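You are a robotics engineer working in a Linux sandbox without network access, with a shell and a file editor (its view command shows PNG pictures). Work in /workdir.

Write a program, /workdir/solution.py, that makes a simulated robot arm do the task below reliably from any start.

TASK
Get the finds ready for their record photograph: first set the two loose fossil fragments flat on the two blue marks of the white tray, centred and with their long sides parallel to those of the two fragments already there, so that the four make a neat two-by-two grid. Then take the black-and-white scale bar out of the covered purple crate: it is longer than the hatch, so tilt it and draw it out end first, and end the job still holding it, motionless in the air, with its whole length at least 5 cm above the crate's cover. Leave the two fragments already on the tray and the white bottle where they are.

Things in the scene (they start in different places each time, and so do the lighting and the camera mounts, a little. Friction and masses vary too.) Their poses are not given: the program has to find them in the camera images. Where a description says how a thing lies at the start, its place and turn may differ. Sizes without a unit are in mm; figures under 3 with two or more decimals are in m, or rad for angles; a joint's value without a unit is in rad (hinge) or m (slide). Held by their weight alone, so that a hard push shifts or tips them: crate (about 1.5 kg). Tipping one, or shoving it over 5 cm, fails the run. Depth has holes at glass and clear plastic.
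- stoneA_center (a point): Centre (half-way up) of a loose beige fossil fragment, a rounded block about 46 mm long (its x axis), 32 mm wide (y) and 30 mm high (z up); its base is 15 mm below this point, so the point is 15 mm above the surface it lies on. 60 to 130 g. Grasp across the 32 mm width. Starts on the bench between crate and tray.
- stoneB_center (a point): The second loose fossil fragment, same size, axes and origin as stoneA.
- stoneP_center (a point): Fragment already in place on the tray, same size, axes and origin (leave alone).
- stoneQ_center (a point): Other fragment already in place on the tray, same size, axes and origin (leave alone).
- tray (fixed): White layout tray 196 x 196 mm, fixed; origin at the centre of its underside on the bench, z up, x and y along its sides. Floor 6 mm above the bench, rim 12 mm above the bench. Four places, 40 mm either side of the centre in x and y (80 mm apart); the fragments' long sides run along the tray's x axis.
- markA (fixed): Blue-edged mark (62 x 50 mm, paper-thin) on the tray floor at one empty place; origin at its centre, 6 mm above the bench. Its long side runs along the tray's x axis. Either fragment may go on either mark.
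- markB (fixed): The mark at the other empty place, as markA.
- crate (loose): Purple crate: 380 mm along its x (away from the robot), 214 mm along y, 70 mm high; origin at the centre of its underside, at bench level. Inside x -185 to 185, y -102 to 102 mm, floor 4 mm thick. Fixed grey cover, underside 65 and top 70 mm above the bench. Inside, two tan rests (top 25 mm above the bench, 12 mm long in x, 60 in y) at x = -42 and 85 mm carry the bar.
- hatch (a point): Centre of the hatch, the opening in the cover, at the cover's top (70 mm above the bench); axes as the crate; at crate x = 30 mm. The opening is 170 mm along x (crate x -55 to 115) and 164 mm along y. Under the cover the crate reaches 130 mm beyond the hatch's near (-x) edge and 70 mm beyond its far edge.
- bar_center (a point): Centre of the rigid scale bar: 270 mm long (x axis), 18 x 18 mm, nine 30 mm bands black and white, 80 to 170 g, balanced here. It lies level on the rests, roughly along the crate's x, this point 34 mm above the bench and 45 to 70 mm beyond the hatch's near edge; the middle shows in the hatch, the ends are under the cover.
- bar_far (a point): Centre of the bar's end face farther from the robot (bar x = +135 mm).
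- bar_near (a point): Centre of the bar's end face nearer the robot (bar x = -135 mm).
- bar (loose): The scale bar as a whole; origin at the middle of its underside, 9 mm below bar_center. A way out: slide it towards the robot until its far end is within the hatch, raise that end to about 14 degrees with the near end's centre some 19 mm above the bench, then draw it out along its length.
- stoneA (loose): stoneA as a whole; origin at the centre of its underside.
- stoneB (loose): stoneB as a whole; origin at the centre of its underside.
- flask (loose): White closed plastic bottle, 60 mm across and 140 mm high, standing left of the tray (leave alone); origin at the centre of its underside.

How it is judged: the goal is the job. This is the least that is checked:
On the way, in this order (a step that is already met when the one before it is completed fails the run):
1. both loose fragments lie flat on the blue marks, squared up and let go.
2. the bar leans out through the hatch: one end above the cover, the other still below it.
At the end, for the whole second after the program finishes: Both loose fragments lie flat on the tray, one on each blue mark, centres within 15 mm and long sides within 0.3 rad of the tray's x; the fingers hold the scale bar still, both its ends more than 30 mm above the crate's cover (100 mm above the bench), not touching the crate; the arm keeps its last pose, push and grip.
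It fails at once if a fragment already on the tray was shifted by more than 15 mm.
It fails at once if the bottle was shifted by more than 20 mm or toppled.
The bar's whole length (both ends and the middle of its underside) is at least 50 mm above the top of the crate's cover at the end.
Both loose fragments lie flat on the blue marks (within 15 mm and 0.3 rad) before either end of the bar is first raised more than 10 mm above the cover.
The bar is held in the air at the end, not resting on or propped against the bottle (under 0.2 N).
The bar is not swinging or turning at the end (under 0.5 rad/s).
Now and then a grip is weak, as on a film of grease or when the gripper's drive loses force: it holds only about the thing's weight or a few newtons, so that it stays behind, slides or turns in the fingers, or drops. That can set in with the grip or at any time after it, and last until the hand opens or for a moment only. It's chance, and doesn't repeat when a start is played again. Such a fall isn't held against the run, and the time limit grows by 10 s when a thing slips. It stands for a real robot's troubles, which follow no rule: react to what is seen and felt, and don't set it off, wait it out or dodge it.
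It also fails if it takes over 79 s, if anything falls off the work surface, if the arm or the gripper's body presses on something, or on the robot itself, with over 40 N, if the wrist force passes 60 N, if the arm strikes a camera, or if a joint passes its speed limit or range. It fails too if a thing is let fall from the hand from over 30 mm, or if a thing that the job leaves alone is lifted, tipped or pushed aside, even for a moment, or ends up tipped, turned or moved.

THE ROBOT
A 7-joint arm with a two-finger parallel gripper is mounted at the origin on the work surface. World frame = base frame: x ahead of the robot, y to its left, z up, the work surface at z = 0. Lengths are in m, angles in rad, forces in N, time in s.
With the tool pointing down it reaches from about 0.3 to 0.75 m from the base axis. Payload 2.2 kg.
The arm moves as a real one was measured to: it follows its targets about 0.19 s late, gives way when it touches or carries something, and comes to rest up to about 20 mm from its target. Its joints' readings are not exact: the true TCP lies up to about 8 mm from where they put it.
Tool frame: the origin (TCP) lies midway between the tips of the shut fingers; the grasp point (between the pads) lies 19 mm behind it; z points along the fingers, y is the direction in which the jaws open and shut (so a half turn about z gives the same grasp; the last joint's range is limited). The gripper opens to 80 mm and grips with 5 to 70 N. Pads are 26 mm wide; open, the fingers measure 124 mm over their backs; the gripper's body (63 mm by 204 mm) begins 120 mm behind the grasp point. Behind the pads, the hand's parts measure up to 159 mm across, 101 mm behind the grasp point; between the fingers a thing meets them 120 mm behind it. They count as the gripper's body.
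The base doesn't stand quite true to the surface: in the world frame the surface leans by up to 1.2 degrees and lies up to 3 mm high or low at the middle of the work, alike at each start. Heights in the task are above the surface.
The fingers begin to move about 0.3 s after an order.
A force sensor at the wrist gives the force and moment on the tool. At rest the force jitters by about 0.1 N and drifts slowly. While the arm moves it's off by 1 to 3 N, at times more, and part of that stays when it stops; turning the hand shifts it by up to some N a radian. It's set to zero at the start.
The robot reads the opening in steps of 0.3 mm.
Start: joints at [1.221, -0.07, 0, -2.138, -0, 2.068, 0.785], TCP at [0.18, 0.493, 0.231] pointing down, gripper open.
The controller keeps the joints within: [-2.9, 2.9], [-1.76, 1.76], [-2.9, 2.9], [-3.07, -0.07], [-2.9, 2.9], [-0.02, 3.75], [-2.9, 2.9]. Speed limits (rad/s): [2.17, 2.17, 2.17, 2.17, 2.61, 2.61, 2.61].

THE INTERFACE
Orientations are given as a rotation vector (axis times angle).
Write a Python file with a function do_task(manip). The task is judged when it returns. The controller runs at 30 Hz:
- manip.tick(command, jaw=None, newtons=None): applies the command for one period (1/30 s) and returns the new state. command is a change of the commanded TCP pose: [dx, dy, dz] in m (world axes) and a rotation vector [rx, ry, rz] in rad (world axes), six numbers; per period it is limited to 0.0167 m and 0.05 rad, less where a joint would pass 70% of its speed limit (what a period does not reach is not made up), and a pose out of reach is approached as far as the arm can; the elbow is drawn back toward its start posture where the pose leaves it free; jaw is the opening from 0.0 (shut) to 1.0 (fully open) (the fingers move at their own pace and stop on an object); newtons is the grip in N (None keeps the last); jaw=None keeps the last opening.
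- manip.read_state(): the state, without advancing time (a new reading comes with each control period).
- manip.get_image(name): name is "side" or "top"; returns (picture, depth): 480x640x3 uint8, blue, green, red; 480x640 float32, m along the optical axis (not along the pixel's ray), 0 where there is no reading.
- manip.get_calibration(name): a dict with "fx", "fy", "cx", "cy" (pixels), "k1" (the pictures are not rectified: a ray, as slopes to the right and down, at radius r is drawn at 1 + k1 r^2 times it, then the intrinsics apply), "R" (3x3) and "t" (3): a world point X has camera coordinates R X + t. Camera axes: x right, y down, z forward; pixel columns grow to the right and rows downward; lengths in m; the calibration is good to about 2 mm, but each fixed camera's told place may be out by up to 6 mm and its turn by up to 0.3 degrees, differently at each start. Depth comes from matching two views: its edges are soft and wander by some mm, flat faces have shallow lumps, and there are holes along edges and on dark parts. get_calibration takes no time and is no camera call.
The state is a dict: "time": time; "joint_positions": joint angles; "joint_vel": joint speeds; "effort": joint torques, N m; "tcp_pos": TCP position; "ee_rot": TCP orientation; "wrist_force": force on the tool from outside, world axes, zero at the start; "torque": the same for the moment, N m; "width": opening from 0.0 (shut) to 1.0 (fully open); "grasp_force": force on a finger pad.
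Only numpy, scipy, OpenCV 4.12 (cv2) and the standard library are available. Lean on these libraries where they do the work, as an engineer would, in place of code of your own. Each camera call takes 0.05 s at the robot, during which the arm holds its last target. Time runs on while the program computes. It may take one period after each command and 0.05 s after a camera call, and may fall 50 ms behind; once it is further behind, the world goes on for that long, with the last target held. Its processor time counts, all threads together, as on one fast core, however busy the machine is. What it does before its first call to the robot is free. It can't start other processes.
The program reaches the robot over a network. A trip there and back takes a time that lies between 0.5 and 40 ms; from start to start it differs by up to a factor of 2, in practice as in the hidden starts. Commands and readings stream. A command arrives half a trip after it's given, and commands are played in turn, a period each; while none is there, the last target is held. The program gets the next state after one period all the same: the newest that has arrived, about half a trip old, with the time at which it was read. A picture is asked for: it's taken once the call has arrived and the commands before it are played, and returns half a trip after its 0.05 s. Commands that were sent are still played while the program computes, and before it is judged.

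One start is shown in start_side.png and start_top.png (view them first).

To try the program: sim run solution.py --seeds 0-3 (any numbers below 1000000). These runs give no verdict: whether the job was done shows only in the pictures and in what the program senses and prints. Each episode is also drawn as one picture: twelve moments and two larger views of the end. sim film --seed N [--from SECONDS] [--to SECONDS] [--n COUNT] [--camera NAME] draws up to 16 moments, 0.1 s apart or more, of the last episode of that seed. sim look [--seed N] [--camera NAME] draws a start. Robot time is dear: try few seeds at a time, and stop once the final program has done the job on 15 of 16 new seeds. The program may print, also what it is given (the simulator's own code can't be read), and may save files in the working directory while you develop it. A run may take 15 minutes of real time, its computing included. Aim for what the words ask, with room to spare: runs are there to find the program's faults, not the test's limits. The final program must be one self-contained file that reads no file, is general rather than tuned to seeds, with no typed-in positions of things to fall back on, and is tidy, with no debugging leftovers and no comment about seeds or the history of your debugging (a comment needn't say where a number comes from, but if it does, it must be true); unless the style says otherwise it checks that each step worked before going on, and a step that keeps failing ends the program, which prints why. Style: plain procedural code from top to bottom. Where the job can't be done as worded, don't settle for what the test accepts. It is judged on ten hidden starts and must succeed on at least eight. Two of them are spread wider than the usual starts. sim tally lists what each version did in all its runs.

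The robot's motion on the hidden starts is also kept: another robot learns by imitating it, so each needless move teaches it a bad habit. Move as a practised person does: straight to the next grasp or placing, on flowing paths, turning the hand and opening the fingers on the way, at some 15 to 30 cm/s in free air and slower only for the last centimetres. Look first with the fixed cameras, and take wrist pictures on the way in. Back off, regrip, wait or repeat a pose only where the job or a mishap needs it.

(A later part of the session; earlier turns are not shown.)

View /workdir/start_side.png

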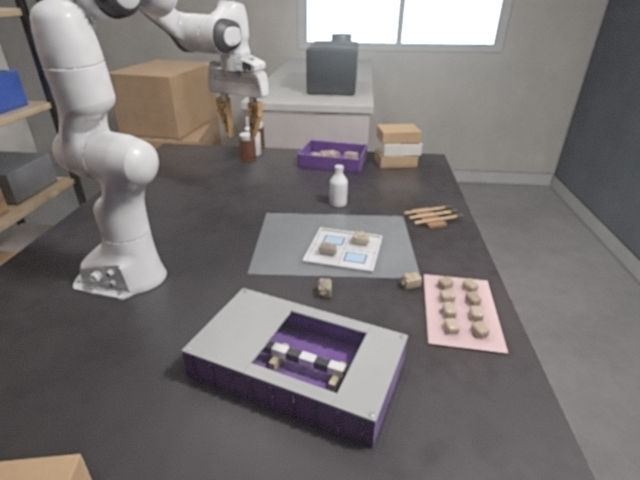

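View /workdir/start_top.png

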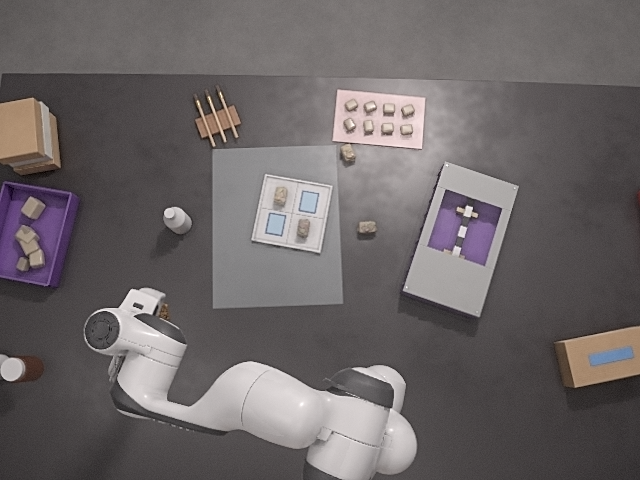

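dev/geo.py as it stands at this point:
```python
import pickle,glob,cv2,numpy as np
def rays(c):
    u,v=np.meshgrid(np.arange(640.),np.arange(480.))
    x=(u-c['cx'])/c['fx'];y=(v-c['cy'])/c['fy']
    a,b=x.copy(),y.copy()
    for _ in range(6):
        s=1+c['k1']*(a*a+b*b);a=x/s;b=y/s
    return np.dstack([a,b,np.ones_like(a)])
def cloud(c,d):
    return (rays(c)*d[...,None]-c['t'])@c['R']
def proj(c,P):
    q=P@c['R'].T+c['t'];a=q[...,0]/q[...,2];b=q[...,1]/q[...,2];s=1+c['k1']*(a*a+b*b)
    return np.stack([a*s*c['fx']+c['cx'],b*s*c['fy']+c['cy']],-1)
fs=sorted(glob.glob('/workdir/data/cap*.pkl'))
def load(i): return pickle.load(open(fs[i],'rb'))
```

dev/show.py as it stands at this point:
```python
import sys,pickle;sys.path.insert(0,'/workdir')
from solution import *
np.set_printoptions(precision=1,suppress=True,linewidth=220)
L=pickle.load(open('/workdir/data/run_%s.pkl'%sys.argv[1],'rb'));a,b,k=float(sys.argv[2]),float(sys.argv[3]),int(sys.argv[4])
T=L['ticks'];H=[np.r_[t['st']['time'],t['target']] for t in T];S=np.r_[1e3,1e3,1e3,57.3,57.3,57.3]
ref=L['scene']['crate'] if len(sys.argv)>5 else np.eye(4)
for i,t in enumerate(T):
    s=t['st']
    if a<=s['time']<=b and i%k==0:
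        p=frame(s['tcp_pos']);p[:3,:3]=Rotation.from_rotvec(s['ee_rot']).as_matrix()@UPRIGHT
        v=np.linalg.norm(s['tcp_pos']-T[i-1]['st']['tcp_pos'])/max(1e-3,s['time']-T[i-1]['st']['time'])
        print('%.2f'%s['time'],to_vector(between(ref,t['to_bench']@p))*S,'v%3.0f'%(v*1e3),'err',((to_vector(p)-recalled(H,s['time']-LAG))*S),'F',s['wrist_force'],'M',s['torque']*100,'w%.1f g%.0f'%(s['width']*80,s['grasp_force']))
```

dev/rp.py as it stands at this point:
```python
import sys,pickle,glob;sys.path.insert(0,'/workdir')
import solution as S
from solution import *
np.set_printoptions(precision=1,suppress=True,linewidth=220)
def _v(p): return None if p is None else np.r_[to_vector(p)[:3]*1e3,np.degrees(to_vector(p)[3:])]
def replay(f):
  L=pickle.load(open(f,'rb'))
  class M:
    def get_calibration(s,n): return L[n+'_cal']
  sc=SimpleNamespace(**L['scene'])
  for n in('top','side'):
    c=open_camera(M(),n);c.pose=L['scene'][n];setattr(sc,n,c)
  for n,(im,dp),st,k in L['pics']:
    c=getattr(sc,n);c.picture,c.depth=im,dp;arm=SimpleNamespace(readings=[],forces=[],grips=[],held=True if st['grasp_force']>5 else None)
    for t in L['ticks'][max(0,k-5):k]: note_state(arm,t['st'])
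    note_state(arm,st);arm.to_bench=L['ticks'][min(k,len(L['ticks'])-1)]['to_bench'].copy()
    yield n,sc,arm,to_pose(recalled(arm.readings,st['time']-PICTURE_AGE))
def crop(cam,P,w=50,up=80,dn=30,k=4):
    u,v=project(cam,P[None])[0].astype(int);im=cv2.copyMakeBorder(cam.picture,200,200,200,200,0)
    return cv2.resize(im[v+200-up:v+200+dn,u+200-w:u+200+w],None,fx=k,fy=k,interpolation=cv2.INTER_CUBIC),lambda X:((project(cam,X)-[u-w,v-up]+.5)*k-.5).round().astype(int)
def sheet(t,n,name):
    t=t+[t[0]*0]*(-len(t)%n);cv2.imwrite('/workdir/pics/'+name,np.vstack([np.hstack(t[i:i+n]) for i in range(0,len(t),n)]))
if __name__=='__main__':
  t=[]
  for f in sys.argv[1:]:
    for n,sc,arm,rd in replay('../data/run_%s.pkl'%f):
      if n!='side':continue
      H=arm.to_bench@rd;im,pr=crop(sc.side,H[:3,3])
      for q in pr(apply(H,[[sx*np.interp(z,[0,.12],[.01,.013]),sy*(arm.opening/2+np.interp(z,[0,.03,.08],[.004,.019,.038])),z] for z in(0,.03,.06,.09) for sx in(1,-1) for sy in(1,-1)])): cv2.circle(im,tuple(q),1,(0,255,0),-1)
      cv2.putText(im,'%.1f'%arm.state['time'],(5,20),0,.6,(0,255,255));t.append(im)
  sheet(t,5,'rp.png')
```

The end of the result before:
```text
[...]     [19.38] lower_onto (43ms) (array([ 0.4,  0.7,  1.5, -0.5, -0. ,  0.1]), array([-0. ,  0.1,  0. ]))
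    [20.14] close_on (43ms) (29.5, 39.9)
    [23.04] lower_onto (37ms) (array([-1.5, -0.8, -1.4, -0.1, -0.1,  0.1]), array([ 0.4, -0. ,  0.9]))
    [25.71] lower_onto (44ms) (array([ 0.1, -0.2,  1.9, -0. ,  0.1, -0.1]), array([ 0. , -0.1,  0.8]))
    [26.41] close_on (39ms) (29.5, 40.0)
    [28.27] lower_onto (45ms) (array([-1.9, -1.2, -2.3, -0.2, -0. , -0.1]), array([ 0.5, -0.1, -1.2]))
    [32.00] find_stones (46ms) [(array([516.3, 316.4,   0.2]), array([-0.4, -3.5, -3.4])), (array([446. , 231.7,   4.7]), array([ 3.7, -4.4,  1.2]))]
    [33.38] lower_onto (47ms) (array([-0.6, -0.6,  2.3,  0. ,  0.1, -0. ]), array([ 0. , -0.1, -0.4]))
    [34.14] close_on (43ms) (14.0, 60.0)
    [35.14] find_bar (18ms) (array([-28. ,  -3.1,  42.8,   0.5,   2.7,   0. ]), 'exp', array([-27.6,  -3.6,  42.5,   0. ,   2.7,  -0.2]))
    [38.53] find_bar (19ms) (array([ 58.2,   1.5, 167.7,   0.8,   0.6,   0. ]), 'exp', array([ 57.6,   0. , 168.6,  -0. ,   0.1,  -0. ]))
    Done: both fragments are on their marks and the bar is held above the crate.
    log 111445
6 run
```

```bash
cd /workdir/dev; cat > t9.py <<'E'
from rp import *
from rp import _v
t=[]
for f in sys.argv[1:]:
    for i,(n,sc,arm,rd) in enumerate(replay('../data/run_%s.pkl'%f)):
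      H=arm.to_bench@rd
      if n=='top':
        if i: 
          im=sample(sc.top,sc.top.picture,apply(sc.tray,plan_grid((0,0),(.1,.1),.012,.2/499)[:500,:500][::-1,::-1]))
          for m in sc.marks:
            q=(-local(sc.tray,m[:3,3])[1::-1]/.0004+250).astype(int);cv2.drawMarker(im,tuple(q),(0,255,0))
          t.append(im)
        continue
      if H[1,3]<-.12 or i==1: continue
      im,pr=crop(sc.side,H[:3,3],36,27,45,7);im=im[:500,:500].copy()
      P=[[sx*np.interp(z,[0,.12],[.01,.013]),sy*(arm.opening/2+np.interp(z,[0,.03,.08],[.004,.019,.038])),z] for z in(0,.03,.06) for sx in(1,-1) for sy in(1,-1)]
      for q in pr(apply(H,P)): cv2.circle(im,tuple(q),2,(0,255,0),-1)
      if arm.held:
        for q in pr(apply(H,list(product((-.023,.023),(-.016,.016),(-.008,.022))))): cv2.circle(im,tuple(q),2,(0,0,255),-1)
      for m in sc.marks:
        for q in pr(apply(m,outline(-MARK/2,MARK/2,-.015,2)[0])): cv2.circle(im,tuple(q),2,(255,0,0),-1)
      cv2.putText(im,'%s %.1f'%(f,arm.state['time']),(5,20),0,.6,(0,255,255));t.append(im);print(arm.state['time'],arm.to_bench[:3,3]*1e3)
sheet(t,4,'rp.png')
E
python3 t9.py 118430 73916
```

View /workdir/pics/rp.png

```text
3.05 [-9.7  4.7  1.7]
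7.0667 [-15.3   5.9  -1.1]
11.0167 [-8.6  7.2 -0.4]
15.7 [-16.4   5.3  -6.4]
23.775 [-14.3   6.1  -1.7]
26.225 [-15.7   4.8   2.9]
28.675 [-15.9   4.    1.5]
31.3917 [-16.    4.   -0.4]
2.675 [-4.2 -4.5  0.7]
6.6333 [-9.4 -2.9 -1.6]
9.7583 [-5.5 -4.6  0.7]
13.225 [-8.1 -3.4 -1. ]
```

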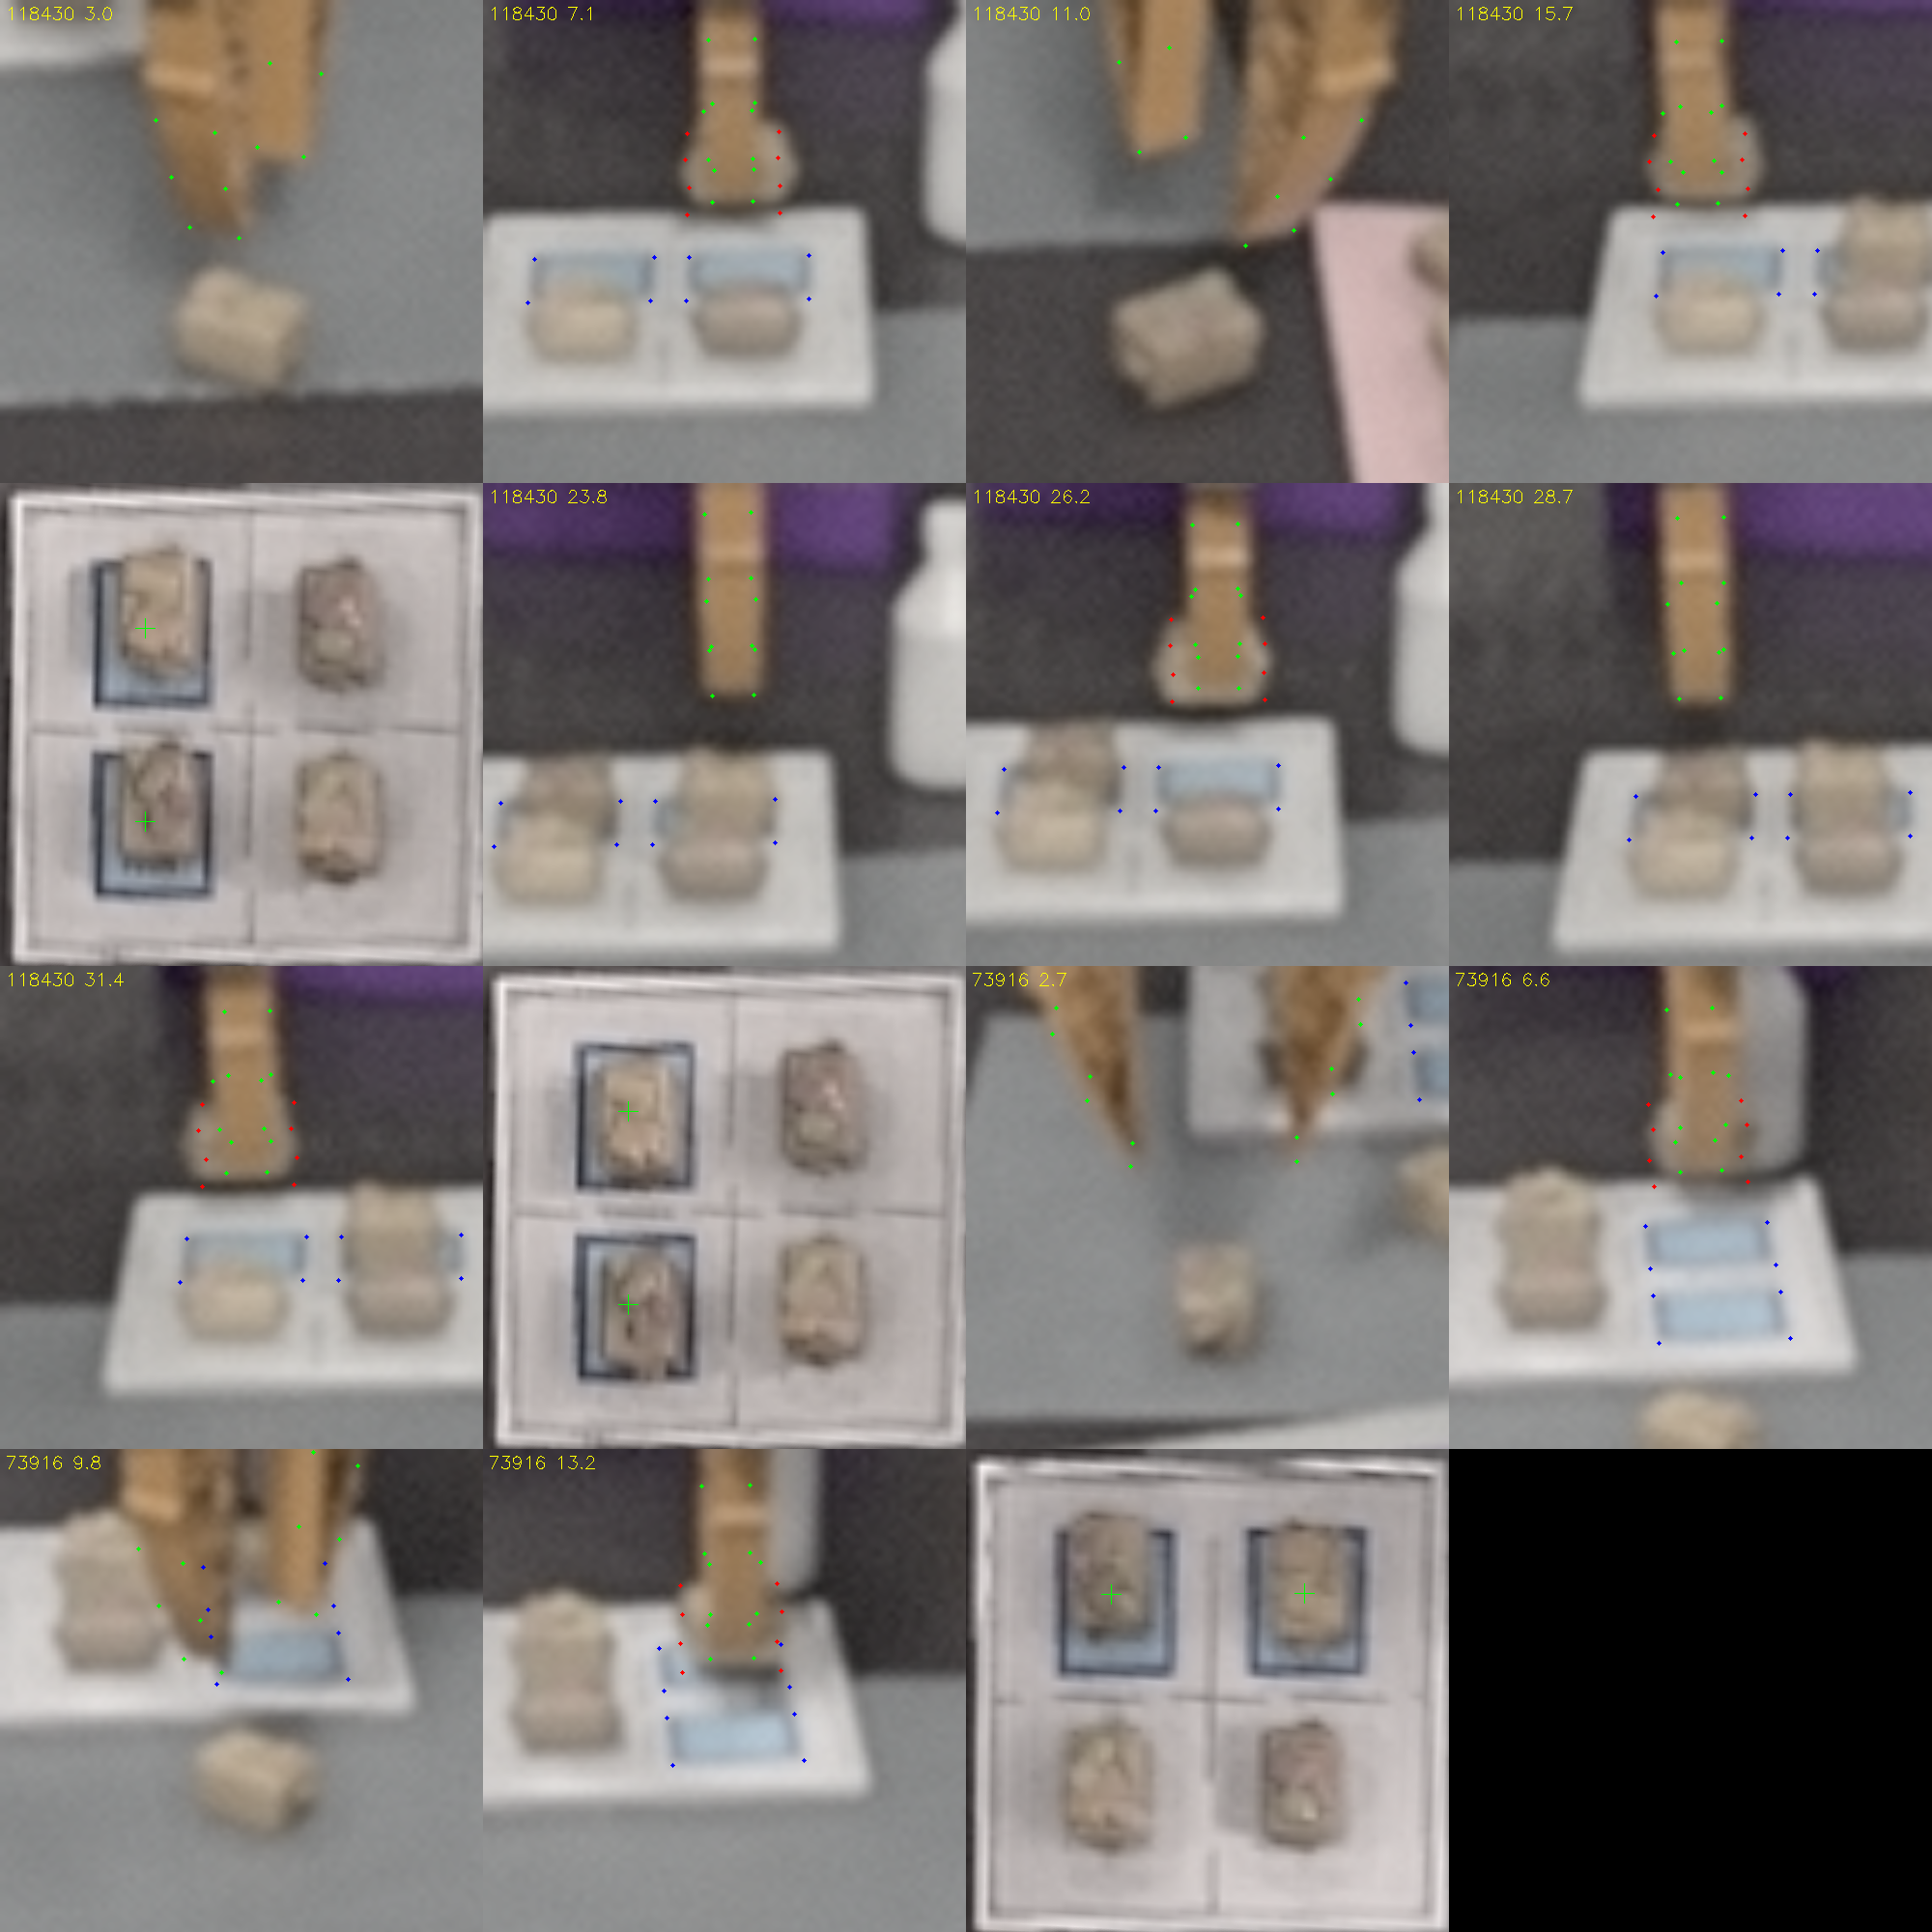

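```bash
cd /workdir/dev; cat > t10.py <<'E'
from rp import *
from rp import _v
import geo
class M:
    def __init__(s,d,k=0): s.d=d;s.k=k
    def get_calibration(s,n): return s.d[n+'_cal']
    def get_image(s,n): return s.d[n][s.k]
def datasets():
    for f in geo.fs: yield f[-10:],pickle.load(open(f,'rb'))
    for f in sorted(glob.glob('../data/run_*')):
        L=pickle.load(open(f,'rb'));yield f[-10:],dict(top_cal=L['top_cal'],side_cal=L['side_cal'],top=[L['pics'][0][1]],side=[L['pics'][1][1]])
def side_fit(side,P):
    lo,hi=[-.04,-.035,-.008],[.04,.035,.025];pts,_=cloud(side,window_round(side,P,lo,hi));p=local(P,pts);p=p[(p>lo).all(1)&(p<hi).all(1)]
    r=least_squares(lambda s:1e3*(box_distance(abs(p-[*s,0])-STONE/2+.006)-.006),[1e-3,1e-3],loss='cauchy',f_scale=2,x_scale=1e-3);sh=P[:3,:3]@[*r.x,0];P=frame(sh)@P
    K=4;win=window_round(side,P,[-.045,-.045,-.03],[.045,.045,.03]);o=np.array([win[1].start,win[0].start])
    b,_,r=cv2.split(cv2.resize(side.picture[win],None,fx=K,fy=K).astype(np.float32));w=np.clip((r-b)/(r+b+20),0,.1);T=np.zeros_like(w)
    cv2.fillConvexPoly(T,cv2.convexHull(np.round((project(side,apply(P,list(product(*zip(-STONE/2,STONE/2)))))-o+.5)*K-.5).astype(np.int32)),1)
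    m=3*K;_,best,_,at=cv2.minMaxLoc(cv2.matchTemplate(w,T[m:-m,m:-m],cv2.TM_CCOEFF_NORMED))
    return np.array([sh[0]+(at[0]-m)/K*local(side.pose,P[:3,3])[2]/side.cal['fx'],sh[1]])*1e3,best
if __name__=='__main__':
  R=[]
  for name,d in datasets():
    sc=survey(M(d));h=heights(sc.top);b,g,r=cv2.split(sc.top.picture.astype(np.float32));out=[]
    dm=(fit_marks(sc.side,sc.tray,sc.marks)-fit_marks(sc.top,sc.tray,sc.marks))[:2]*1e3
    for t in sc.taken:
        x,y,yaw,_=fit_stone(sc.top,(h,r-b),t[:3,3]);out+= [*((np.array([x,y])-t[:2,3])*1e3),*side_fit(sc.side,frame(t[:3,3],yaw))[0]]
    for s in find_stones(sc): out+=[*side_fit(sc.side,s)[0]]
    o=np.array(out);R.append(np.r_[dm,o]);print(name,'marks',dm,'| P top',o[0:2],'side',o[2:4],'Q top',o[4:6],'side',o[6:8],'| loose side-top',o[8:10],o[10:])
  print(np.mean(R,0),np.std(R,0),sep='\n')
E
python3 t10.py
```

```text
122428.pkl marks [-0.5  2. ] | P top [-0.1  0.9] side [0.2 1.2] Q top [0.7 1.2] side [-0.5  1.6] | loose side-top [-1.2 -1. ] [ 0.1 -0.1]
_74543.pkl marks [-0.4  2.6] | P top [-0.4  1. ] side [ 1.7 -2. ] Q top [ 0.7 -0.8] side [-2.2 -1.5] | loose side-top [-0.3 -0.4] [-1.8 -1.7]
_91346.pkl marks [0.4 2.5] | P top [1.3 0.8] side [ 0.6 -0.5] Q top [-0.2  1.1] side [0.2 2.2] | loose side-top [ 0.5 -1.1] [-0.1  9.4]
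_97860.pkl marks [-0.1  9.8] | P top [1.3 3.1] side [-2.4  3.3] Q top [1.2 2.4] side [-6.8  3.3] | loose side-top [-1.4  0.1] [0.2 1.4]
_79248.pkl marks [-0.1 -0.8] | P top [4.  0.7] side [-0.1  0.1] Q top [2.9 3.2] side [-1.6 -0. ] | loose side-top [-4.5 -1.9] [-1.1 -1.3]
122043.pkl marks [0.  1.2] | P top [-1.5  0.2] side [0.5 0.9] Q top [-0.   0.4] side [ 7.3 -1.5] | loose side-top [ 0.9 -0.3] [1.4 0.9]
_75331.pkl marks [-0.2  4. ] | P top [1.9 0.9] side [0.6 1.4] Q top [-0.1  0.9] side [0.1 1.9] | loose side-top [-0.5  0.6] [0.1 0.4]
127762.pkl marks [-0.6  2.3] | P top [-1.   3.4] side [1.2 1.8] Q top [-1.4  1.3] side [6.1 1.8] | loose side-top [-0.5  1.7] [ 0.4 -0.7]
_71690.pkl marks [-0.5  4.3] | P top [2.1 2.1] side [-0.2  2.9] Q top [2.5 2.9] side [0.3 4.1] | loose side-top [-0.9  2. ] [1.  0.1]
109815.pkl marks [-0.9  4.7] | P top [-0.2  0.6] side [0.2 2.3] Q top [-1.1  0.1] side [-3.1  1.6] | loose side-top [0.1 1.2] [0.6 0.7]
_74189.pkl marks [0.3 2.2] | P top [-1.1  0.2] side [3.6 1. ] Q top [-0.6  3.2] side [-3.6  1.6] | loose side-top [-0.5 -0.6] [-1.9  2.7]
114804.pkl marks [-0.2  1. ] | P top [-0.2  2.8] side [0.4 0.1] Q top [0.2 3.8] side [8.3 1.1] | loose side-top [ 0.2 -1.7] [-3.6  4.5]
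101018.pkl marks [-0.8  7.4] | P top [1.  1.1] side [0.8 1.5] Q top [ 2.4 -0. ] side [0.1 3.2] | loose side-top [2.2 3.5] [-5.   1.9]
106688.pkl marks [-0.   0.2] | P top [0.1 1.2] side [-1.8 -0.1] Q top [0.5 1.3] side [-0.2  1.7] | loose side-top [ 0.4 -1.1] [-1.9 -2.6]
111445.pkl marks [0.2 3.8] | P top [0.2 3.1] side [1.5 3.4] Q top [0.1 1.7] side [-0.6  2.3] | loose side-top [-0.8  1.5] [0.4 0.6]
118430.pkl marks [-1.3  9.3] | P top [ 1.4 -0.3] side [0.7 2.8] Q top [ 1.3 -1.3] side [-0.3  0.4] | loose side-top [0.7 3.8] [-1.2  4.6]
_73916.pkl marks [ 0.2 -0.2] | P top [-0.4  0.5] side [-0.7 -0.9] Q top [0.3 0. ] side [-0.7  0. ] | loose side-top [0.2 2.3] [-1.1  0.9]
_81877.pkl marks [0.4 1.4] | P top [1.7 0.8] side [-6.3 -0.1] Q top [1.  1.8] side [4.6 1.5] | loose side-top [-1.6 -1. ] [ 2.2 -1.6]
_91346.pkl marks [0.3 2.4] | P top [1.2 0.7] side [0.2 0. ] Q top [-0.3  1.1] side [0.  2.4] | loose side-top [0.1 0.1] [0.3 9.5]
[-0.2  3.2  0.6  1.3  0.   1.   0.5  1.3  0.4  1.5 -0.4  0.4 -0.6  1.6]
[0.5 2.9 1.3 1.1 1.9 1.5 1.1 1.4 3.7 1.4 1.3 1.7 1.7 3.3]
```

```bash
cd /workdir/dev; python3 show.py 118430 6.4 8.5 2 | cut -c1-170; echo;  python3 show.py 118430 26.6 27.7 3 | cut -c1-170; echo; python3 show.py 73916 12.8 14.8 3 | cut -c1-170; echo; python3 show.py 118430 37.9 41.2 2 c| cut -c1-170; echo; python3 show.py 111445 11.8 13.2 2 | cut -c1-170
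```

```text
6.42 [483.5 357.1  67.5  -5.6  -0.3  -0.3] v268 err [-0.8  3.5 -2.9  0.  -0.3 -0.3] F [-0.3 -0.3 -2.8] M [10.7  0.2  2.1] w30.1 g40
6.48 [478.6 374.2  68.9  -4.4  -0.2  -0.2] v266 err [-1.6  3.2 -1.7  0.  -0.2 -0.2] F [ 0.9  0.3 -1. ] M [10.5  0.6  3. ] w30.1 g40
6.55 [474.  390.8  70.4  -3.3  -0.2  -0.2] v258 err [-2.4  2.6 -0.5  0.  -0.2 -0.2] F [-2.6  1.  -1.9] M [14.2  1.3  3.3] w30.1 g40
6.62 [469.8 406.6  71.7  -2.2  -0.1  -0.1] v240 err [-2.9  2.1  0.6 -0.  -0.1 -0.1] F [ 0.   0.9 -0.8] M [16.8  3.2  3.3] w30.1 g40
6.68 [466.2 421.   72.6  -1.2  -0.   -0.1] v216 err [-3.1  1.8  1.3 -0.  -0.  -0.1] F [-1.3  0.9  0.5] M [18.3  6.   2.5] w30.1 g40
6.75 [463.4 433.6  72.9  -0.3   0.   -0.1] v186 err [-2.9  1.7  1.3 -0.   0.  -0.1] F [-0.4  1.4  1.4] M [20.5  4.9  2.4] w30.1 g40
6.82 [461.6 444.2  72.2   0.4   0.1  -0. ] v154 err [-2.2  1.4  0.8 -0.1  0.1 -0. ] F [-1.1  1.2  0.1] M [16.7 12.7  1.3] w30.1 g40
6.88 [460.6 452.   69.8   1.    0.2   0.1] v112 err [-1.3  1.  -0.2 -0.1  0.2  0.1] F [-0.6  2.2 -0.1] M [23.4  2.6  3.6] w30.1 g40
6.95 [459.8 456.4  65.2   1.3   0.2   0.1] v 94 err [-1.1  0.4 -1.2 -0.2  0.2  0.1] F [ 0.4  2.6 -0.4] M [19.4  6.4  2.1] w30.1 g40
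7.10 [455.1 460.3  47.9   1.5   0.5   0.4] v101 err [ 0.4  0.9 -2.2 -0.1  0.5  0.4] F [ 0.3  1.1 -0.5] M [11.   0.9  1.4] w30.1 g40
7.17 [455.9 460.1  41.4   1.5   0.5   0.4] v 94 err [ 1.2  0.8 -2.  -0.1  0.5  0.4] F [-1.4  0.  -1.8] M [6.2 0.9 1.9] w30.1 g40
7.23 [456.2 459.6  36.3   1.4   0.5   0.4] v 72 err [ 1.5  0.3 -2.2 -0.2  0.5  0.4] F [-0.5 -0.  -1.1] M [7.  2.4 2.4] w30.1 g40
7.30 [456.3 459.   32.1   1.4   0.4   0.4] v 62 err [ 1.5 -0.4 -4.6 -0.2  0.4  0.4] F [-0.6 -0.2 -0.5] M [11.3 -0.6  2.9] w30.1 g40
7.37 [455.9 457.5  28.    1.3   0.2   0.2] v 66 err [ 0.8 -1.8 -4.1 -0.3  0.2  0.2] F [-0.8 -0.6 -1. ] M [-1.  14.3  0.4] w30.1 g40
7.43 [456.4 456.5  24.1   1.2   0.1  -0. ] v 59 err [-0.  -2.6 -2.6 -0.4  0.1 -0. ] F [ 0.  -1.  -0.4] M [6.5 6.4 1.1] w30.1 g40
7.50 [457.7 456.   20.7   1.1  -0.   -0.1] v 54 err [-0.5 -2.7 -1.6 -0.5 -0.  -0.1] F [ 0.1  0.3 -0.7] M [7.8 0.9 1.9] w30.1 g40
7.57 [459.2 455.8  17.8   1.1  -0.1  -0.2] v 48 err [-0.5 -2.6 -1.1 -0.5 -0.1 -0.2] F [ 0.4  0.1 -0.7] M [8.2 0.1 0.3] w30.1 g40
7.63 [460.4 455.8  15.4   1.1  -0.1  -0.3] v 37 err [ 0.1 -2.5 -1.1 -0.5 -0.1 -0.3] F [-0.2 -0.  -0.5] M [ 9.6 -2.8  0.7] w30.1 g40
7.70 [461.2 456.   13.8   1.2  -0.2  -0.3] v 24 err [ 0.9 -2.2 -1.5 -0.4 -0.2 -0.3] F [ 0.2  0.2 -1.1] M [ 9.2 -1.5  2.5] w30.1 g40
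7.77 [461.8 456.4  13.1   1.2  -0.2  -0.3] v 13 err [ 1.5 -1.8 -1.9 -0.3 -0.2 -0.3] F [-0.   0.3 -1.2] M [ 9.9 -1.9  2.4] w30.1 g40
7.83 [462.2 456.8  13.    1.3  -0.1  -0.3] v  7 err [ 1.9 -1.5 -2.  -0.3 -0.1 -0.3] F [-0.3  0.2 -0.9] M [10.5 -1.1  1.9] w30.1 g40
7.90 [462.5 457.   13.2   1.3  -0.1  -0.3] v  7 err [ 2.1 -1.3 -1.8 -0.3 -0.1 -0.3] F [-0.2  0.1 -1. ] M [11.  -0.2  0.7] w30.1 g40
7.97 [462.8 457.1  13.4   1.3  -0.1  -0.2] v  5 err [ 2.4 -1.2 -1.5 -0.2 -0.1 -0.2] F [-0.3  0.4 -0.7] M [10.4  0.9  1.6] w30.1 g40
8.03 [463.  457.   13.5   1.4  -0.1  -0.2] v  4 err [ 2.7 -1.2 -1.4 -0.2 -0.1 -0.2] F [-0.3  0.   0.1] M [8.6 2.8 1.6] w33.5 g0
8.10 [463.5 457.1  13.8   1.4  -0.   -0.2] v 10 err [ 3.2 -1.2 -1.1 -0.2 -0.  -0.2] F [-0.7  0.3  0.2] M [9.5 1.  2.3] w39.2 g0
8.17 [464.1 457.1  14.2   1.4   0.   -0.2] v 10 err [ 3.7 -1.1 -0.8 -0.2  0.  -0.2] F [-0.1  0.5  0.1] M [9.1 1.2 1.9] w44.1 g0
8.23 [464.5 457.2  14.4   1.4   0.1  -0.2] v  6 err [ 4.2 -1.  -0.5 -0.2  0.1 -0.2] F [-0.   0.7 -0.1] M [7.2 1.1 1.6] w45.5 g0
8.30 [464.8 457.5  14.8   1.4   0.1  -0.2] v 11 err [ 4.5 -0.7 -0.2 -0.2  0.1 -0.2] F [-0.6 -0.4 -0.3] M [5.2 3.1 1.7] w45.8 g0
8.37 [465.3 458.5  16.1   1.5   0.2  -0.1] v 30 err [ 5.   0.2  0.5 -0.1  0.2 -0.1] F [-0.3 -0.  -1. ] M [9.1 1.3 1. ] w46.1 g0
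8.43 [465.8 459.   19.5   1.6   0.2  -0.1] v 60 err [ 5.5  0.8  0.7 -0.   0.2 -0.1] F [-0.2  0.1 -0.6] M [11.   0.6  2. ] w46.1 g0
8.50 [465.9 459.6  25.6   1.5   0.1  -0. ] v105 err [ 5.5  1.4 -0.3 -0.1  0.1 -0. ] F [ 0.   0.5 -0.9] M [8.4 1.4 0.1] w46.1 g0

26.69 [456.9 454.7  21.3   1.8  -0.3  -0.4] v 82 err [-3.1 -3.3 -0.9  0.2 -0.3 -0.4] F [-0.4  0.7 -0.4] M [ 9.2 -2.3  2.4] w30.6 g17
26.79 [457.7 454.3  15.3   1.8  -0.3  -0.5] v 45 err [-2.6 -3.9 -1.2  0.2 -0.3 -0.5] F [-0.4 -1.1  0.7] M [-13.9  11.1   3.3] w30.6 g17
26.89 [458.7 454.8  14.3   1.8  -0.3  -0.5] v 16 err [-1.6 -3.4 -0.8  0.2 -0.3 -0.5] F [-0.3 -0.  -0.4] M [ 8.4 -0.9  1.8] w30.6 g17
26.99 [459.9 456.5  14.8   1.8  -0.1  -0.3] v 19 err [-0.4 -1.8 -0.2  0.2 -0.1 -0.3] F [-0.   0.5 -1. ] M [10.  -2.7  2.8] w30.6 g17
27.09 [460.5 457.7  15.1   1.8   0.1  -0.2] v 11 err [ 0.2 -0.6  0.1  0.2  0.1 -0.2] F [ 0.   0.8 -0.9] M [10.3 -1.2  1.7] w30.6 g17
27.19 [460.6 458.   15.1   1.8   0.1  -0.2] v  1 err [ 0.3 -0.2  0.1  0.2  0.1 -0.2] F [-0.5  0.7 -0.8] M [7.1 2.  1.5] w30.6 g17
27.29 [460.7 457.8  15.    1.8   0.2  -0.3] v  3 err [ 0.4 -0.4  0.   0.2  0.2 -0.3] F [-0.2  0.5 -0.9] M [9.1 1.5 1.4] w30.6 g17
27.39 [461.2 457.7  15.1   1.8   0.2  -0.3] v  8 err [ 0.8 -0.6  0.1  0.2  0.2 -0.3] F [-0.   0.6 -0. ] M [7.4 4.3 1. ] w36.9 g0
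27.49 [461.8 457.9  15.6   1.8   0.3  -0.3] v  8 err [ 1.5 -0.3  0.6  0.2  0.3 -0.3] F [-0.4  0.5  0.3] M [9.4 1.6 1. ] w44.4 g0
27.59 [462.2 458.1  16.    1.8   0.3  -0.3] v  6 err [ 1.9 -0.1  1.   0.2  0.3 -0.3] F [-0.9  0.4  0.1] M [8.4 2.4 0.9] w45.8 g0
27.69 [463.2 459.1  17.4   1.8   0.4  -0.2] v 28 err [ 2.9  0.9  1.8  0.2  0.4 -0.2] F [-1.   0.4 -0.3] M [10.3  2.6  1.9] w46.1 g0

12.82 [502.6 306.7  71.4  -5.4  -0.3  -0.2] v197 err [-4.6  1.6  0.9 -1.6 -0.2 -0.2] F [-0.7  0.7 -1.8] M [17.2  7.5 -0.3] w29.8 g40
12.93 [503.8 324.2  70.2  -0.4  -0.3  -0.1] v164 err [-3.8  1.5 -0.9 -1.8 -0.3 -0.1] F [-1.7  2.8 -1.9] M [19.8  8.2  0.7] w29.8 g40
13.03 [505.9 337.   67.7   3.1  -0.2   0.3] v109 err [-1.8  2.  -2.2 -1.9 -0.2  0.3] F [-1.7  0.5 -0.7] M [28.   0.4  1.4] w29.8 g40
13.12 [507.4 341.7  61.6   5.   -0.1   0.5] v 78 err [-0.5  1.6 -2.3 -1.6 -0.1  0.5] F [-1.1  1.2 -0.7] M [18.7  2.  -0.4] w29.8 g40
13.32 [506.8 344.3  42.5   6.1   0.4   0.6] v 85 err [ 1.6  2.4 -0.4 -0.7  0.4  0.6] F [-1.6  0.5 -2. ] M [ 8.3  7.5 -2. ] w29.8 g40
13.43 [506.2 344.   36.    6.3   0.3   0.5] v 59 err [ 1.   2.  -2.5 -0.5  0.3  0.5] F [-0.6  0.1 -1.3] M [ 6.2  6.7 -1. ] w29.8 g40
13.53 [505.8 343.2  30.3   6.4   0.2   0.4] v 59 err [ 0.4  1.3 -2.9 -0.4  0.2  0.4] F [-0.   0.4 -0.9] M [11.5  6.6 -1.4] w29.8 g40
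13.62 [505.4 341.2  24.    6.6  -0.    0.3] v 68 err [-1.  -0.2 -1.  -0.2  0.   0.3] F [-1.4 -0.2 -1.1] M [ 9.4  6.2 -2.4] w29.8 g40
13.72 [505.2 338.7  18.2   6.8  -0.2   0.1] v 60 err [-2.4 -2.2 -0.9  0.  -0.2  0.1] F [-0.6 -0.5 -1. ] M [ 5.1  5.1 -1.5] w29.8 g40
13.82 [505.5 337.3  14.    6.9  -0.3   0. ] v 35 err [-2.3 -3.5 -1.7  0.1 -0.3  0. ] F [-0.5 -0.1 -1.4] M [ 6.   6.8 -3.2] w29.8 g40
13.93 [506.7 337.6  13.5   6.8  -0.3   0.1] v 21 err [-1.2 -3.1 -1.5  0.1 -0.3  0.1] F [-0.3 -0.2 -0.3] M [10.6  6.1 -2.6] w29.8 g40
14.03 [507.8 338.6  14.3   6.9  -0.1   0.1] v 15 err [-0.1 -2.2 -0.7  0.1 -0.1  0.1] F [-0.7  0.2 -1.2] M [ 7.3  3.5 -0.9] w29.8 g40
14.12 [508.3 339.6  14.9   7.   -0.    0.1] v 11 err [ 0.4 -1.2 -0.1  0.2 -0.   0.1] F [-0.7 -0.3 -0.8] M [ 9.1  4.5 -2.5] w29.8 g40
14.22 [508.3 340.2  15.    7.    0.    0. ] v  4 err [ 0.4 -0.6  0.   0.3  0.   0. ] F [-0.4  0.4 -0.8] M [11.   6.2 -2.3] w29.8 g40
14.32 [508.2 340.2  14.8   7.1   0.1  -0. ] v  3 err [ 0.3 -0.6 -0.2  0.3  0.1 -0. ] F [-0.6  0.2 -0.8] M [10.9  6.2 -2. ] w29.8 g40
14.43 [508.4 339.8  14.7   7.1   0.1  -0.1] v  5 err [ 0.5 -0.9 -0.3  0.3  0.1 -0.1] F [-0.9  0.3 -0.1] M [ 9.1  8.9 -2.4] w35.2 g0
14.53 [509.1 339.8  15.1   7.    0.1  -0.1] v  9 err [ 1.3 -1.   0.1  0.3  0.1 -0.1] F [-1.   0.5 -0.1] M [ 9.4  6.9 -2.1] w43.8 g0
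14.62 [509.7 339.8  15.4   7.    0.2  -0.1] v  6 err [ 1.9 -0.9  0.4  0.2  0.2 -0.1] F [-1.  -0.   0.1] M [ 8.5  8.  -2.8] w45.8 g0
14.72 [510.5 340.3  16.2   7.    0.3  -0.1] v 18 err [ 2.6 -0.4  1.   0.3  0.3 -0.1] F [-1.1  0.1 -0.6] M [ 8.9  9.2 -1.8] w46.1 g0

37.92 [10.7  0.2 20.9 -2.2  0.7  0.7] v  3 err [ 1.7  2.5 -2.1  0.1  0.7  0.7] F [-1.1  0.6  3.4] M [16.9 27.2 -2.9] w14.0 g60
37.99 [10.8  0.1 20.9 -2.1  0.7  0.7] v  2 err [ 1.8  2.5 -2.1  0.2  0.7  0.7] F [-0.9  0.6  3.4] M [13.2 23.7 -2.9] w14.0 g60
38.06 [10.9 -0.  20.9 -2.   0.7  0.7] v  2 err [ 1.9  2.4 -2.2  0.3  0.7  0.7] F [-1.   0.3  2. ] M [ 6.4 13.2 -1. ] w15.5 g25
38.12 [10.9  0.  20.7 -1.9  0.7  0.7] v  3 err [ 1.9  2.4 -2.3  0.4  0.7  0.7] F [-0.4  0.5  0.6] M [2.  3.7 0.5] w17.5 g5
38.19 [10.8 -0.1 20.6 -1.8  0.7  0.7] v  4 err [ 1.8  2.3 -2.5  0.5  0.7  0.7] F [-0.4  0.3  0.6] M [8.4 2.  1. ] w17.5 g4
38.26 [10.5 -0.3 20.4 -1.6  0.6  0.6] v  6 err [ 1.5  2.1 -2.6  0.7  0.6  0.6] F [-0.3  0.4  0.4] M [10.1  1.3  0.6] w17.5 g4
38.33 [10.2 -0.7 20.5 -1.4  0.5  0.5] v  9 err [ 1.2  1.6 -2.8  0.9  0.5  0.5] F [-0.3  0.6 -0.2] M [7.2 2.7 3.2] w17.5 g4
38.39 [10.  -1.3 21.  -1.3  0.5  0.3] v 12 err [ 1.1  1.  -3.1  1.   0.5  0.3] F [-0.5  0.6 -0.2] M [9.2 5.5 2.1] w17.5 g4
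38.46 [10.1 -1.8 21.6 -1.3  0.4  0.2] v 10 err [ 1.1  0.6 -3.2  1.   0.4  0.2] F [-0.8  0.5  0.7] M [10.1  4.   2.1] w17.5 g4
38.52 [10.  -1.8 21.6 -1.4  0.4  0.1] v  1 err [ 1.1  0.5 -3.   0.9  0.4  0.1] F [-0.3  0.2  0.7] M [ 5.8 -2.8  2. ] w17.5 g4
38.59 [10.  -1.8 21.5 -1.5  0.4  0.1] v  2 err [ 1.1  0.6 -2.3  0.8  0.4  0.1] F [-0.3  0.2  0.7] M [-0.7 -2.5  2.9] w17.5 g4
38.66 [ 9.9 -1.8 21.4 -1.6  0.4  0.2] v  2 err [ 1.   0.6 -1.8  0.7  0.4  0.2] F [-0.2  0.4  0.7] M [ 5.1 -1.5  2.8] w17.5 g4
38.73 [ 9.8 -1.8 21.3 -1.6  0.4  0.2] v  3 err [ 0.9  0.6 -1.7  0.7  0.4  0.2] F [-0.3  0.5  0.6] M [ 6.3 -1.1  2.4] w17.5 g4
38.79 [ 9.7 -1.8 21.1 -1.6  0.4  0.2] v  2 err [ 0.8  0.5 -1.9  0.7  0.4  0.2] F [-0.6  0.2  0.2] M [7.5 4.8 2. ] w18.6 g0
38.86 [ 9.6 -1.8 21.  -1.6  0.4  0.2] v  3 err [ 0.7  0.5 -2.   0.7  0.4  0.2] F [-0.7  0.1  0.5] M [5.7 3.3 1.3] w23.8 g0
38.92 [ 9.4 -1.9 20.9 -1.6  0.4  0.2] v  2 err [ 0.6  0.5 -2.1  0.7  0.4  0.2] F [-0.7  0.1  0.6] M [6.6 3.3 1.1] w29.2 g0
38.99 [ 9.4 -1.9 20.8 -1.6  0.4  0.3] v  2 err [ 0.5  0.5 -2.2  0.7  0.3  0.3] F [-0.4  0.1  0.5] M [7.6 3.8 2.1] w31.5 g0
39.06 [ 9.3 -1.8 20.7 -1.6  0.3  0.3] v  2 err [ 0.4  0.5 -2.3  0.7  0.3  0.3] F [-0.5  0.   0.4] M [7.  4.4 2. ] w31.8 g0
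39.12 [ 9.3 -1.7 20.6 -1.6  0.3  0.3] v  2 err [ 0.4  0.6 -2.4  0.7  0.3  0.3] F [-0.4  0.2  0.6] M [7.5 4.4 1.5] w32.1 g0
39.19 [ 9.3 -1.6 20.5 -1.6  0.3  0.3] v  2 err [ 0.4  0.7 -2.5  0.7  0.3  0.3] F [-0.5  0.3  0.8] M [6.9 3.2 1.7] w32.1 g0
39.26 [ 9.3 -1.5 20.4 -1.6  0.3  0.3] v  2 err [ 0.4  0.8 -2.6  0.7  0.3  0.3] F [-0.3  0.1  0.8] M [7.4 3.6 2.2] w28.6 g0
39.33 [ 9.2 -1.5 20.3 -1.6  0.3  0.3] v  1 err [ 0.3  0.8 -2.7  0.7  0.3  0.3] F [-0.4  0.1  0.7] M [6.9 3.2 1.8] w22.9 g0
39.39 [ 9.2 -1.5 20.3 -1.6  0.3  0.3] v  2 err [ 0.3  0.8 -2.8  0.7  0.3  0.3] F [-0.5  0.2  0.9] M [7.5 2.1 4.4] w16.6 g16
39.46 [ 9.1 -1.5 20.2 -1.6  0.3  0.3] v  0 err [ 0.2  0.8 -2.8  0.7  0.3  0.3] F [-0.   0.2  1.6] M [ 2.5 -6.6  0.8] w14.0 g60
39.52 [ 9.1 -1.5 20.2 -1.6  0.3  0.3] v  0 err [ 0.2  0.8 -2.8  0.7  0.3  0.3] F [-0.2  0.2  1.6] M [ 0.9 -4.7  1.6] w14.0 g60
39.59 [ 9.1 -1.5 20.2 -1.6  0.3  0.3] v  1 err [ 0.2  0.8 -2.8  0.7  0.3  0.3] F [-0.   0.1  1.4] M [ 1.  -4.1  1.6] w15.7 g20
39.66 [ 9.1 -1.5 20.2 -1.6  0.3  0.3] v  1 err [ 0.2  0.8 -2.8  0.7  0.3  0.3] F [-0.1  0.   1.3] M [ 4.6 -5.5  2.6] w16.6 g12
39.73 [ 9.1 -1.6 20.3 -1.6  0.3  0.3] v  1 err [ 0.2  0.7 -2.7  0.7  0.3  0.3] F [-0.3  0.3  0.5] M [7.  1.4 3.2] w16.6 g12
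39.79 [ 9.1 -1.7 20.4 -1.7  0.2  0.2] v  5 err [ 0.2  0.6 -2.7  0.6  0.2  0.2] F [-0.4  0.1 -0.5] M [4.9 3.3 2.6] w16.9 g12
39.86 [ 9.3 -2.  21.1 -1.8  0.2  0.1] v 13 err [ 0.4  0.3 -2.6  0.5  0.2  0.1] F [-0.1  0.5 -1. ] M [5.8 6.2 1.8] w16.9 g12
39.92 [ 9.7 -2.4 22.2 -1.9  0.3 -0. ] v 20 err [ 0.8 -0.  -2.3  0.4  0.3 -0. ] F [-0.5  0.3 -0.6] M [5.5 4.9 1.5] w16.9 g12
39.99 [10.1 -2.5 23.1 -2.   0.3 -0.1] v 12 err [ 1.3 -0.2 -1.7  0.3  0.3 -0.1] F [-0.5  0.4  0. ] M [4.9 2.3 1.5] w16.9 g12
40.06 [10.3 -2.4 23.1 -2.   0.4 -0.1] v  3 err [ 1.4 -0.  -1.2  0.3  0.4 -0.1] F [-0.7  0.5 -1. ] M [9.5 9.8 1. ] w16.9 g12
40.12 [10.3 -2.3 23.1 -2.   0.4 -0. ] v  1 err [ 1.4  0.1 -0.4  0.3  0.4 -0. ] F [-0.7  0.3 -0.4] M [6.2 2.6 1.9] w16.9 g12
40.19 [10.2 -2.4 23.  -2.   0.4  0. ] v  2 err [ 1.3  0.  -0.   0.3  0.4  0. ] F [-0.4  0.3 -0. ] M [ 5.3 -0.1  2.1] w18.0 g1
40.26 [10.1 -2.5 23.  -2.   0.4  0. ] v  3 err [ 1.2 -0.1 -0.   0.3  0.4  0. ] F [-0.6  0.2  0.5] M [5.  1.8 3.3] w22.9 g0
40.33 [10.  -2.6 22.9 -2.   0.4  0. ] v  2 err [ 1.1 -0.2 -0.1  0.3  0.4  0. ] F [-0.7  0.1  0.2] M [6.1 2.3 3.5] w28.9 g0
40.39 [ 9.9 -2.7 22.9 -2.   0.4  0. ] v  1 err [ 1.  -0.3 -0.1  0.3  0.4  0. ] F [-0.7  0.2 -0. ] M [5.6 3.9 2.4] w31.2 g0
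40.46 [ 9.9 -2.6 22.8 -2.   0.4  0. ] v  1 err [ 1.  -0.3 -0.2  0.3  0.4  0. ] F [-0.6  0.1  0. ] M [7.3 4.2 1.8] w31.8 g0
40.52 [ 9.9 -2.5 22.8 -2.   0.4  0. ] v  2 err [ 1.1 -0.2 -0.2  0.3  0.4  0. ] F [-0.5  0.1  0.3] M [7.9 3.6 1.8] w32.1 g0
40.59 [10.  -2.4 22.8 -2.   0.4  0. ] v  2 err [ 1.1 -0.1 -0.2  0.3  0.4  0. ] F [-0.6  0.2  0.5] M [7.8 3.4 2.2] w32.1 g0
40.66 [10.  -2.3 22.7 -2.   0.4  0. ] v  1 err [ 1.1  0.  -0.3  0.3  0.4  0. ] F [-0.7  0.1  0.4] M [7.5 1.9 2.2] w28.6 g0
40.73 [10.  -2.3 22.7 -2.   0.4  0. ] v  1 err [ 1.1  0.1 -0.3  0.3  0.4  0. ] F [-0.7  0.2  0.4] M [7.5 3.3 2.3] w22.9 g0
40.79 [10.  -2.3 22.7 -2.   0.4  0.1] v  1 err [ 1.1  0.1 -0.3  0.3  0.4  0.1] F [-0.6  0.4  0.5] M [9.2 2.5 2.2] w16.6 g16
40.86 [ 9.9 -2.3 22.6 -2.   0.4  0.1] v  1 err [ 1.1  0.  -0.4  0.3  0.4  0.1] F [-0.4  0.4  1. ] M [ 4.  -2.7  2.8] w14.0 g60
40.92 [ 9.9 -2.3 22.6 -2.   0.4  0.1] v  1 err [ 1.   0.1 -0.4  0.3  0.4  0.1] F [-0.5  0.3  1.6] M [ 3.7 -3.1  2.7] w14.0 g60
40.99 [ 9.9 -2.3 22.6 -2.   0.4  0.1] v  0 err [ 1.   0.1 -0.4  0.3  0.3  0.1] F [-0.4  0.4  1.7] M [ 3.3 -2.8  3.3] w14.0 g60
41.06 [ 9.9 -2.3 22.6 -2.   0.4  0.1] v  0 err [ 1.   0.1 -0.4  0.3  0.3  0.1] F [-0.4  0.4  1.6] M [ 4.9 -4.8  4. ] w14.0 g60
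41.12 [ 9.9 -2.3 22.6 -2.   0.3  0. ] v  1 err [ 1.1  0.  -0.4  0.3  0.3  0. ] F [-0.4  0.3  1. ] M [ 3.7 -5.3  4.7] w14.0 g60
41.19 [ 9.9 -2.4 22.7 -2.1  0.3  0. ] v  2 err [ 1.1 -0.  -0.4  0.2  0.3  0. ] F [-0.5  0.3 -0.8] M [5.8 3.7 3.1] w14.0 g60

11.83 [516.5  84.8   7.8  85.2  -0.   -0.3] v  1 err [ 0.1 -0.3 -0.2  0.2 -0.  -0.3] F [ 0.2 -0.4 -0.3] M [ 1.5 -1.8 -3.3] w30.1 g24
11.90 [516.5  84.8   7.8  85.2  -0.   -0.3] v  0 err [ 0.1 -0.3 -0.2  0.2 -0.  -0.3] F [ 0.1 -0.3 -0.2] M [-0.7 -0.9 -0.7] w29.2 g40
11.97 [516.5  84.8   7.8  85.2  -0.   -0.3] v  0 err [ 0.1 -0.3 -0.2  0.2 -0.  -0.3] F [ 0.1 -0.4 -0.2] M [-1.1 -0.4 -1.5] w29.2 g40
12.03 [516.5  84.8   7.8  85.2  -0.   -0.3] v  0 err [ 0.1 -0.3 -0.2  0.2 -0.  -0.3] F [ 0.2 -0.4 -0.1] M [-1.5 -0.9 -1.2] w29.2 g40
12.10 [516.5  84.8   7.8  85.2  -0.   -0.3] v  0 err [ 0.1 -0.3 -0.2  0.2 -0.  -0.3] F [ 0.1 -0.4 -0.2] M [-1.4 -0.6 -1.1] w29.2 g40
12.17 [516.6  84.9   7.8  85.2  -0.   -0.3] v  3 err [ 0.2 -0.3 -0.2  0.2 -0.  -0.3] F [-0.2 -0.3 -1. ] M [-2.2  5.4 -0.6] w29.2 g40
12.23 [516.4  84.8   8.3  85.2  -0.1  -0.1] v 13 err [ 0.  -0.4 -0.1  0.2 -0.1 -0.1] F [-0.3 -0.2 -1.3] M [-1.7  2.  -0.9] w29.2 g40
12.30 [516.4  84.7  10.3  85.2  -0.2   0.1] v 36 err [ 0.  -0.4 -0.5  0.1 -0.2  0.1] F [ 0.1  0.4 -1.6] M [-3.3  0.2 -0. ] w30.1 g22
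12.37 [517.2  84.8  14.4  85.2  -0.2   0.3] v 72 err [ 0.8 -0.4 -1.8  0.1 -0.2  0.3] F [-0.1 -0.4 -1.9] M [-1.6 -0.4  0.2] w31.2 g7
12.43 [518.4  84.9  21.1  85.2  -0.2   0.4] v111 err [ 2.  -0.3 -3.4  0.1 -0.2  0.4] F [ 0.1 -0.3 -2.3] M [-2.9 -2.5  0.5] w30.9 g6
12.50 [519.7  85.1  30.   85.2  -0.2   0.4] v142 err [ 3.3 -0.1 -4.3  0.1 -0.2  0.4] F [-0.4 -0.7 -0.9] M [ -5.8 -20.4   0.5] w28.0 g4
12.57 [521.2  85.5  40.5  85.1  -0.2   0.2] v162 err [ 4.8  0.3 -3.7  0.1 -0.2  0.2] F [-0.5  0.1  1.1] M [-3.9 -6.4  0.6] w14.6 g0
12.63 [521.6  86.6  51.2  84.6  -0.2   0. ] v161 err [ 5.4  1.  -2.2 -0.2 -0.2  0. ] F [-0.5 -1.1  0.3] M [-7.1 -2.2  2.1] w4.0 g0
12.70 [521.5  89.1  61.   83.3  -0.1  -0.2] v147 err [ 6.2  1.7  0.4 -0.5 -0.1 -0.2] F [ 0.6 -0.2  1.5] M [-8.4 -1.8  1.7] w0.9 g0
12.77 [520.9  93.1  68.5  81.5  -0.   -0.3] v121 err [ 7.6  1.7  3.8 -0.  -0.  -0.3] F [ 0.7 -0.5  1.9] M [-3.6  0.1 -2. ] w0.6 g0
12.83 [520.2  97.5  72.7  80.5   0.1  -0.6] v 81 err [ 9.3  1.3  6.6  1.6  0.1 -0.6] F [0.7 1.5 1.7] M [ 7.6  1.8 -4.2] w0.6 g0
12.90 [519.2  99.8  73.3  80.6   0.1  -0.5] v 28 err [ 9.2  1.9  7.3  2.6  0.1 -0.5] F [-0.2  1.3  1.3] M [15.2  3.7  0. ] w1.1 g0
12.97 [517.4  99.3  71.3  80.8   0.   -0.1] v 47 err [ 6.3  3.4  5.9  1.6 -0.  -0.1] F [-0.6  0.6  0.5] M [-1.4  3.1 -0.6] w6.0 g0
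13.03 [516.2  98.3  68.3  81.1  -0.1   0.2] v 50 err [ 3.5  5.7  3.5  0.2 -0.1  0.2] F [0.7 0.5 1.2] M [-1.9  0.9  1.1] w12.0 g0
13.10 [515.7  97.4  65.5  81.3  -0.2   0.4] v 42 err [ 2.2  6.4  1.  -0.6 -0.2  0.4] F [0.4 0.2 0.3] M [-2.8 -0.1  0.2] w18.6 g0
13.17 [515.8  96.6  63.6  81.5  -0.3   0.6] v 27 err [ 2.2  5.8 -0.9 -0.5 -0.3  0.6] F [-0.2  0.   0.6] M [-3.  -1.7  0. ] w25.2 g0
```

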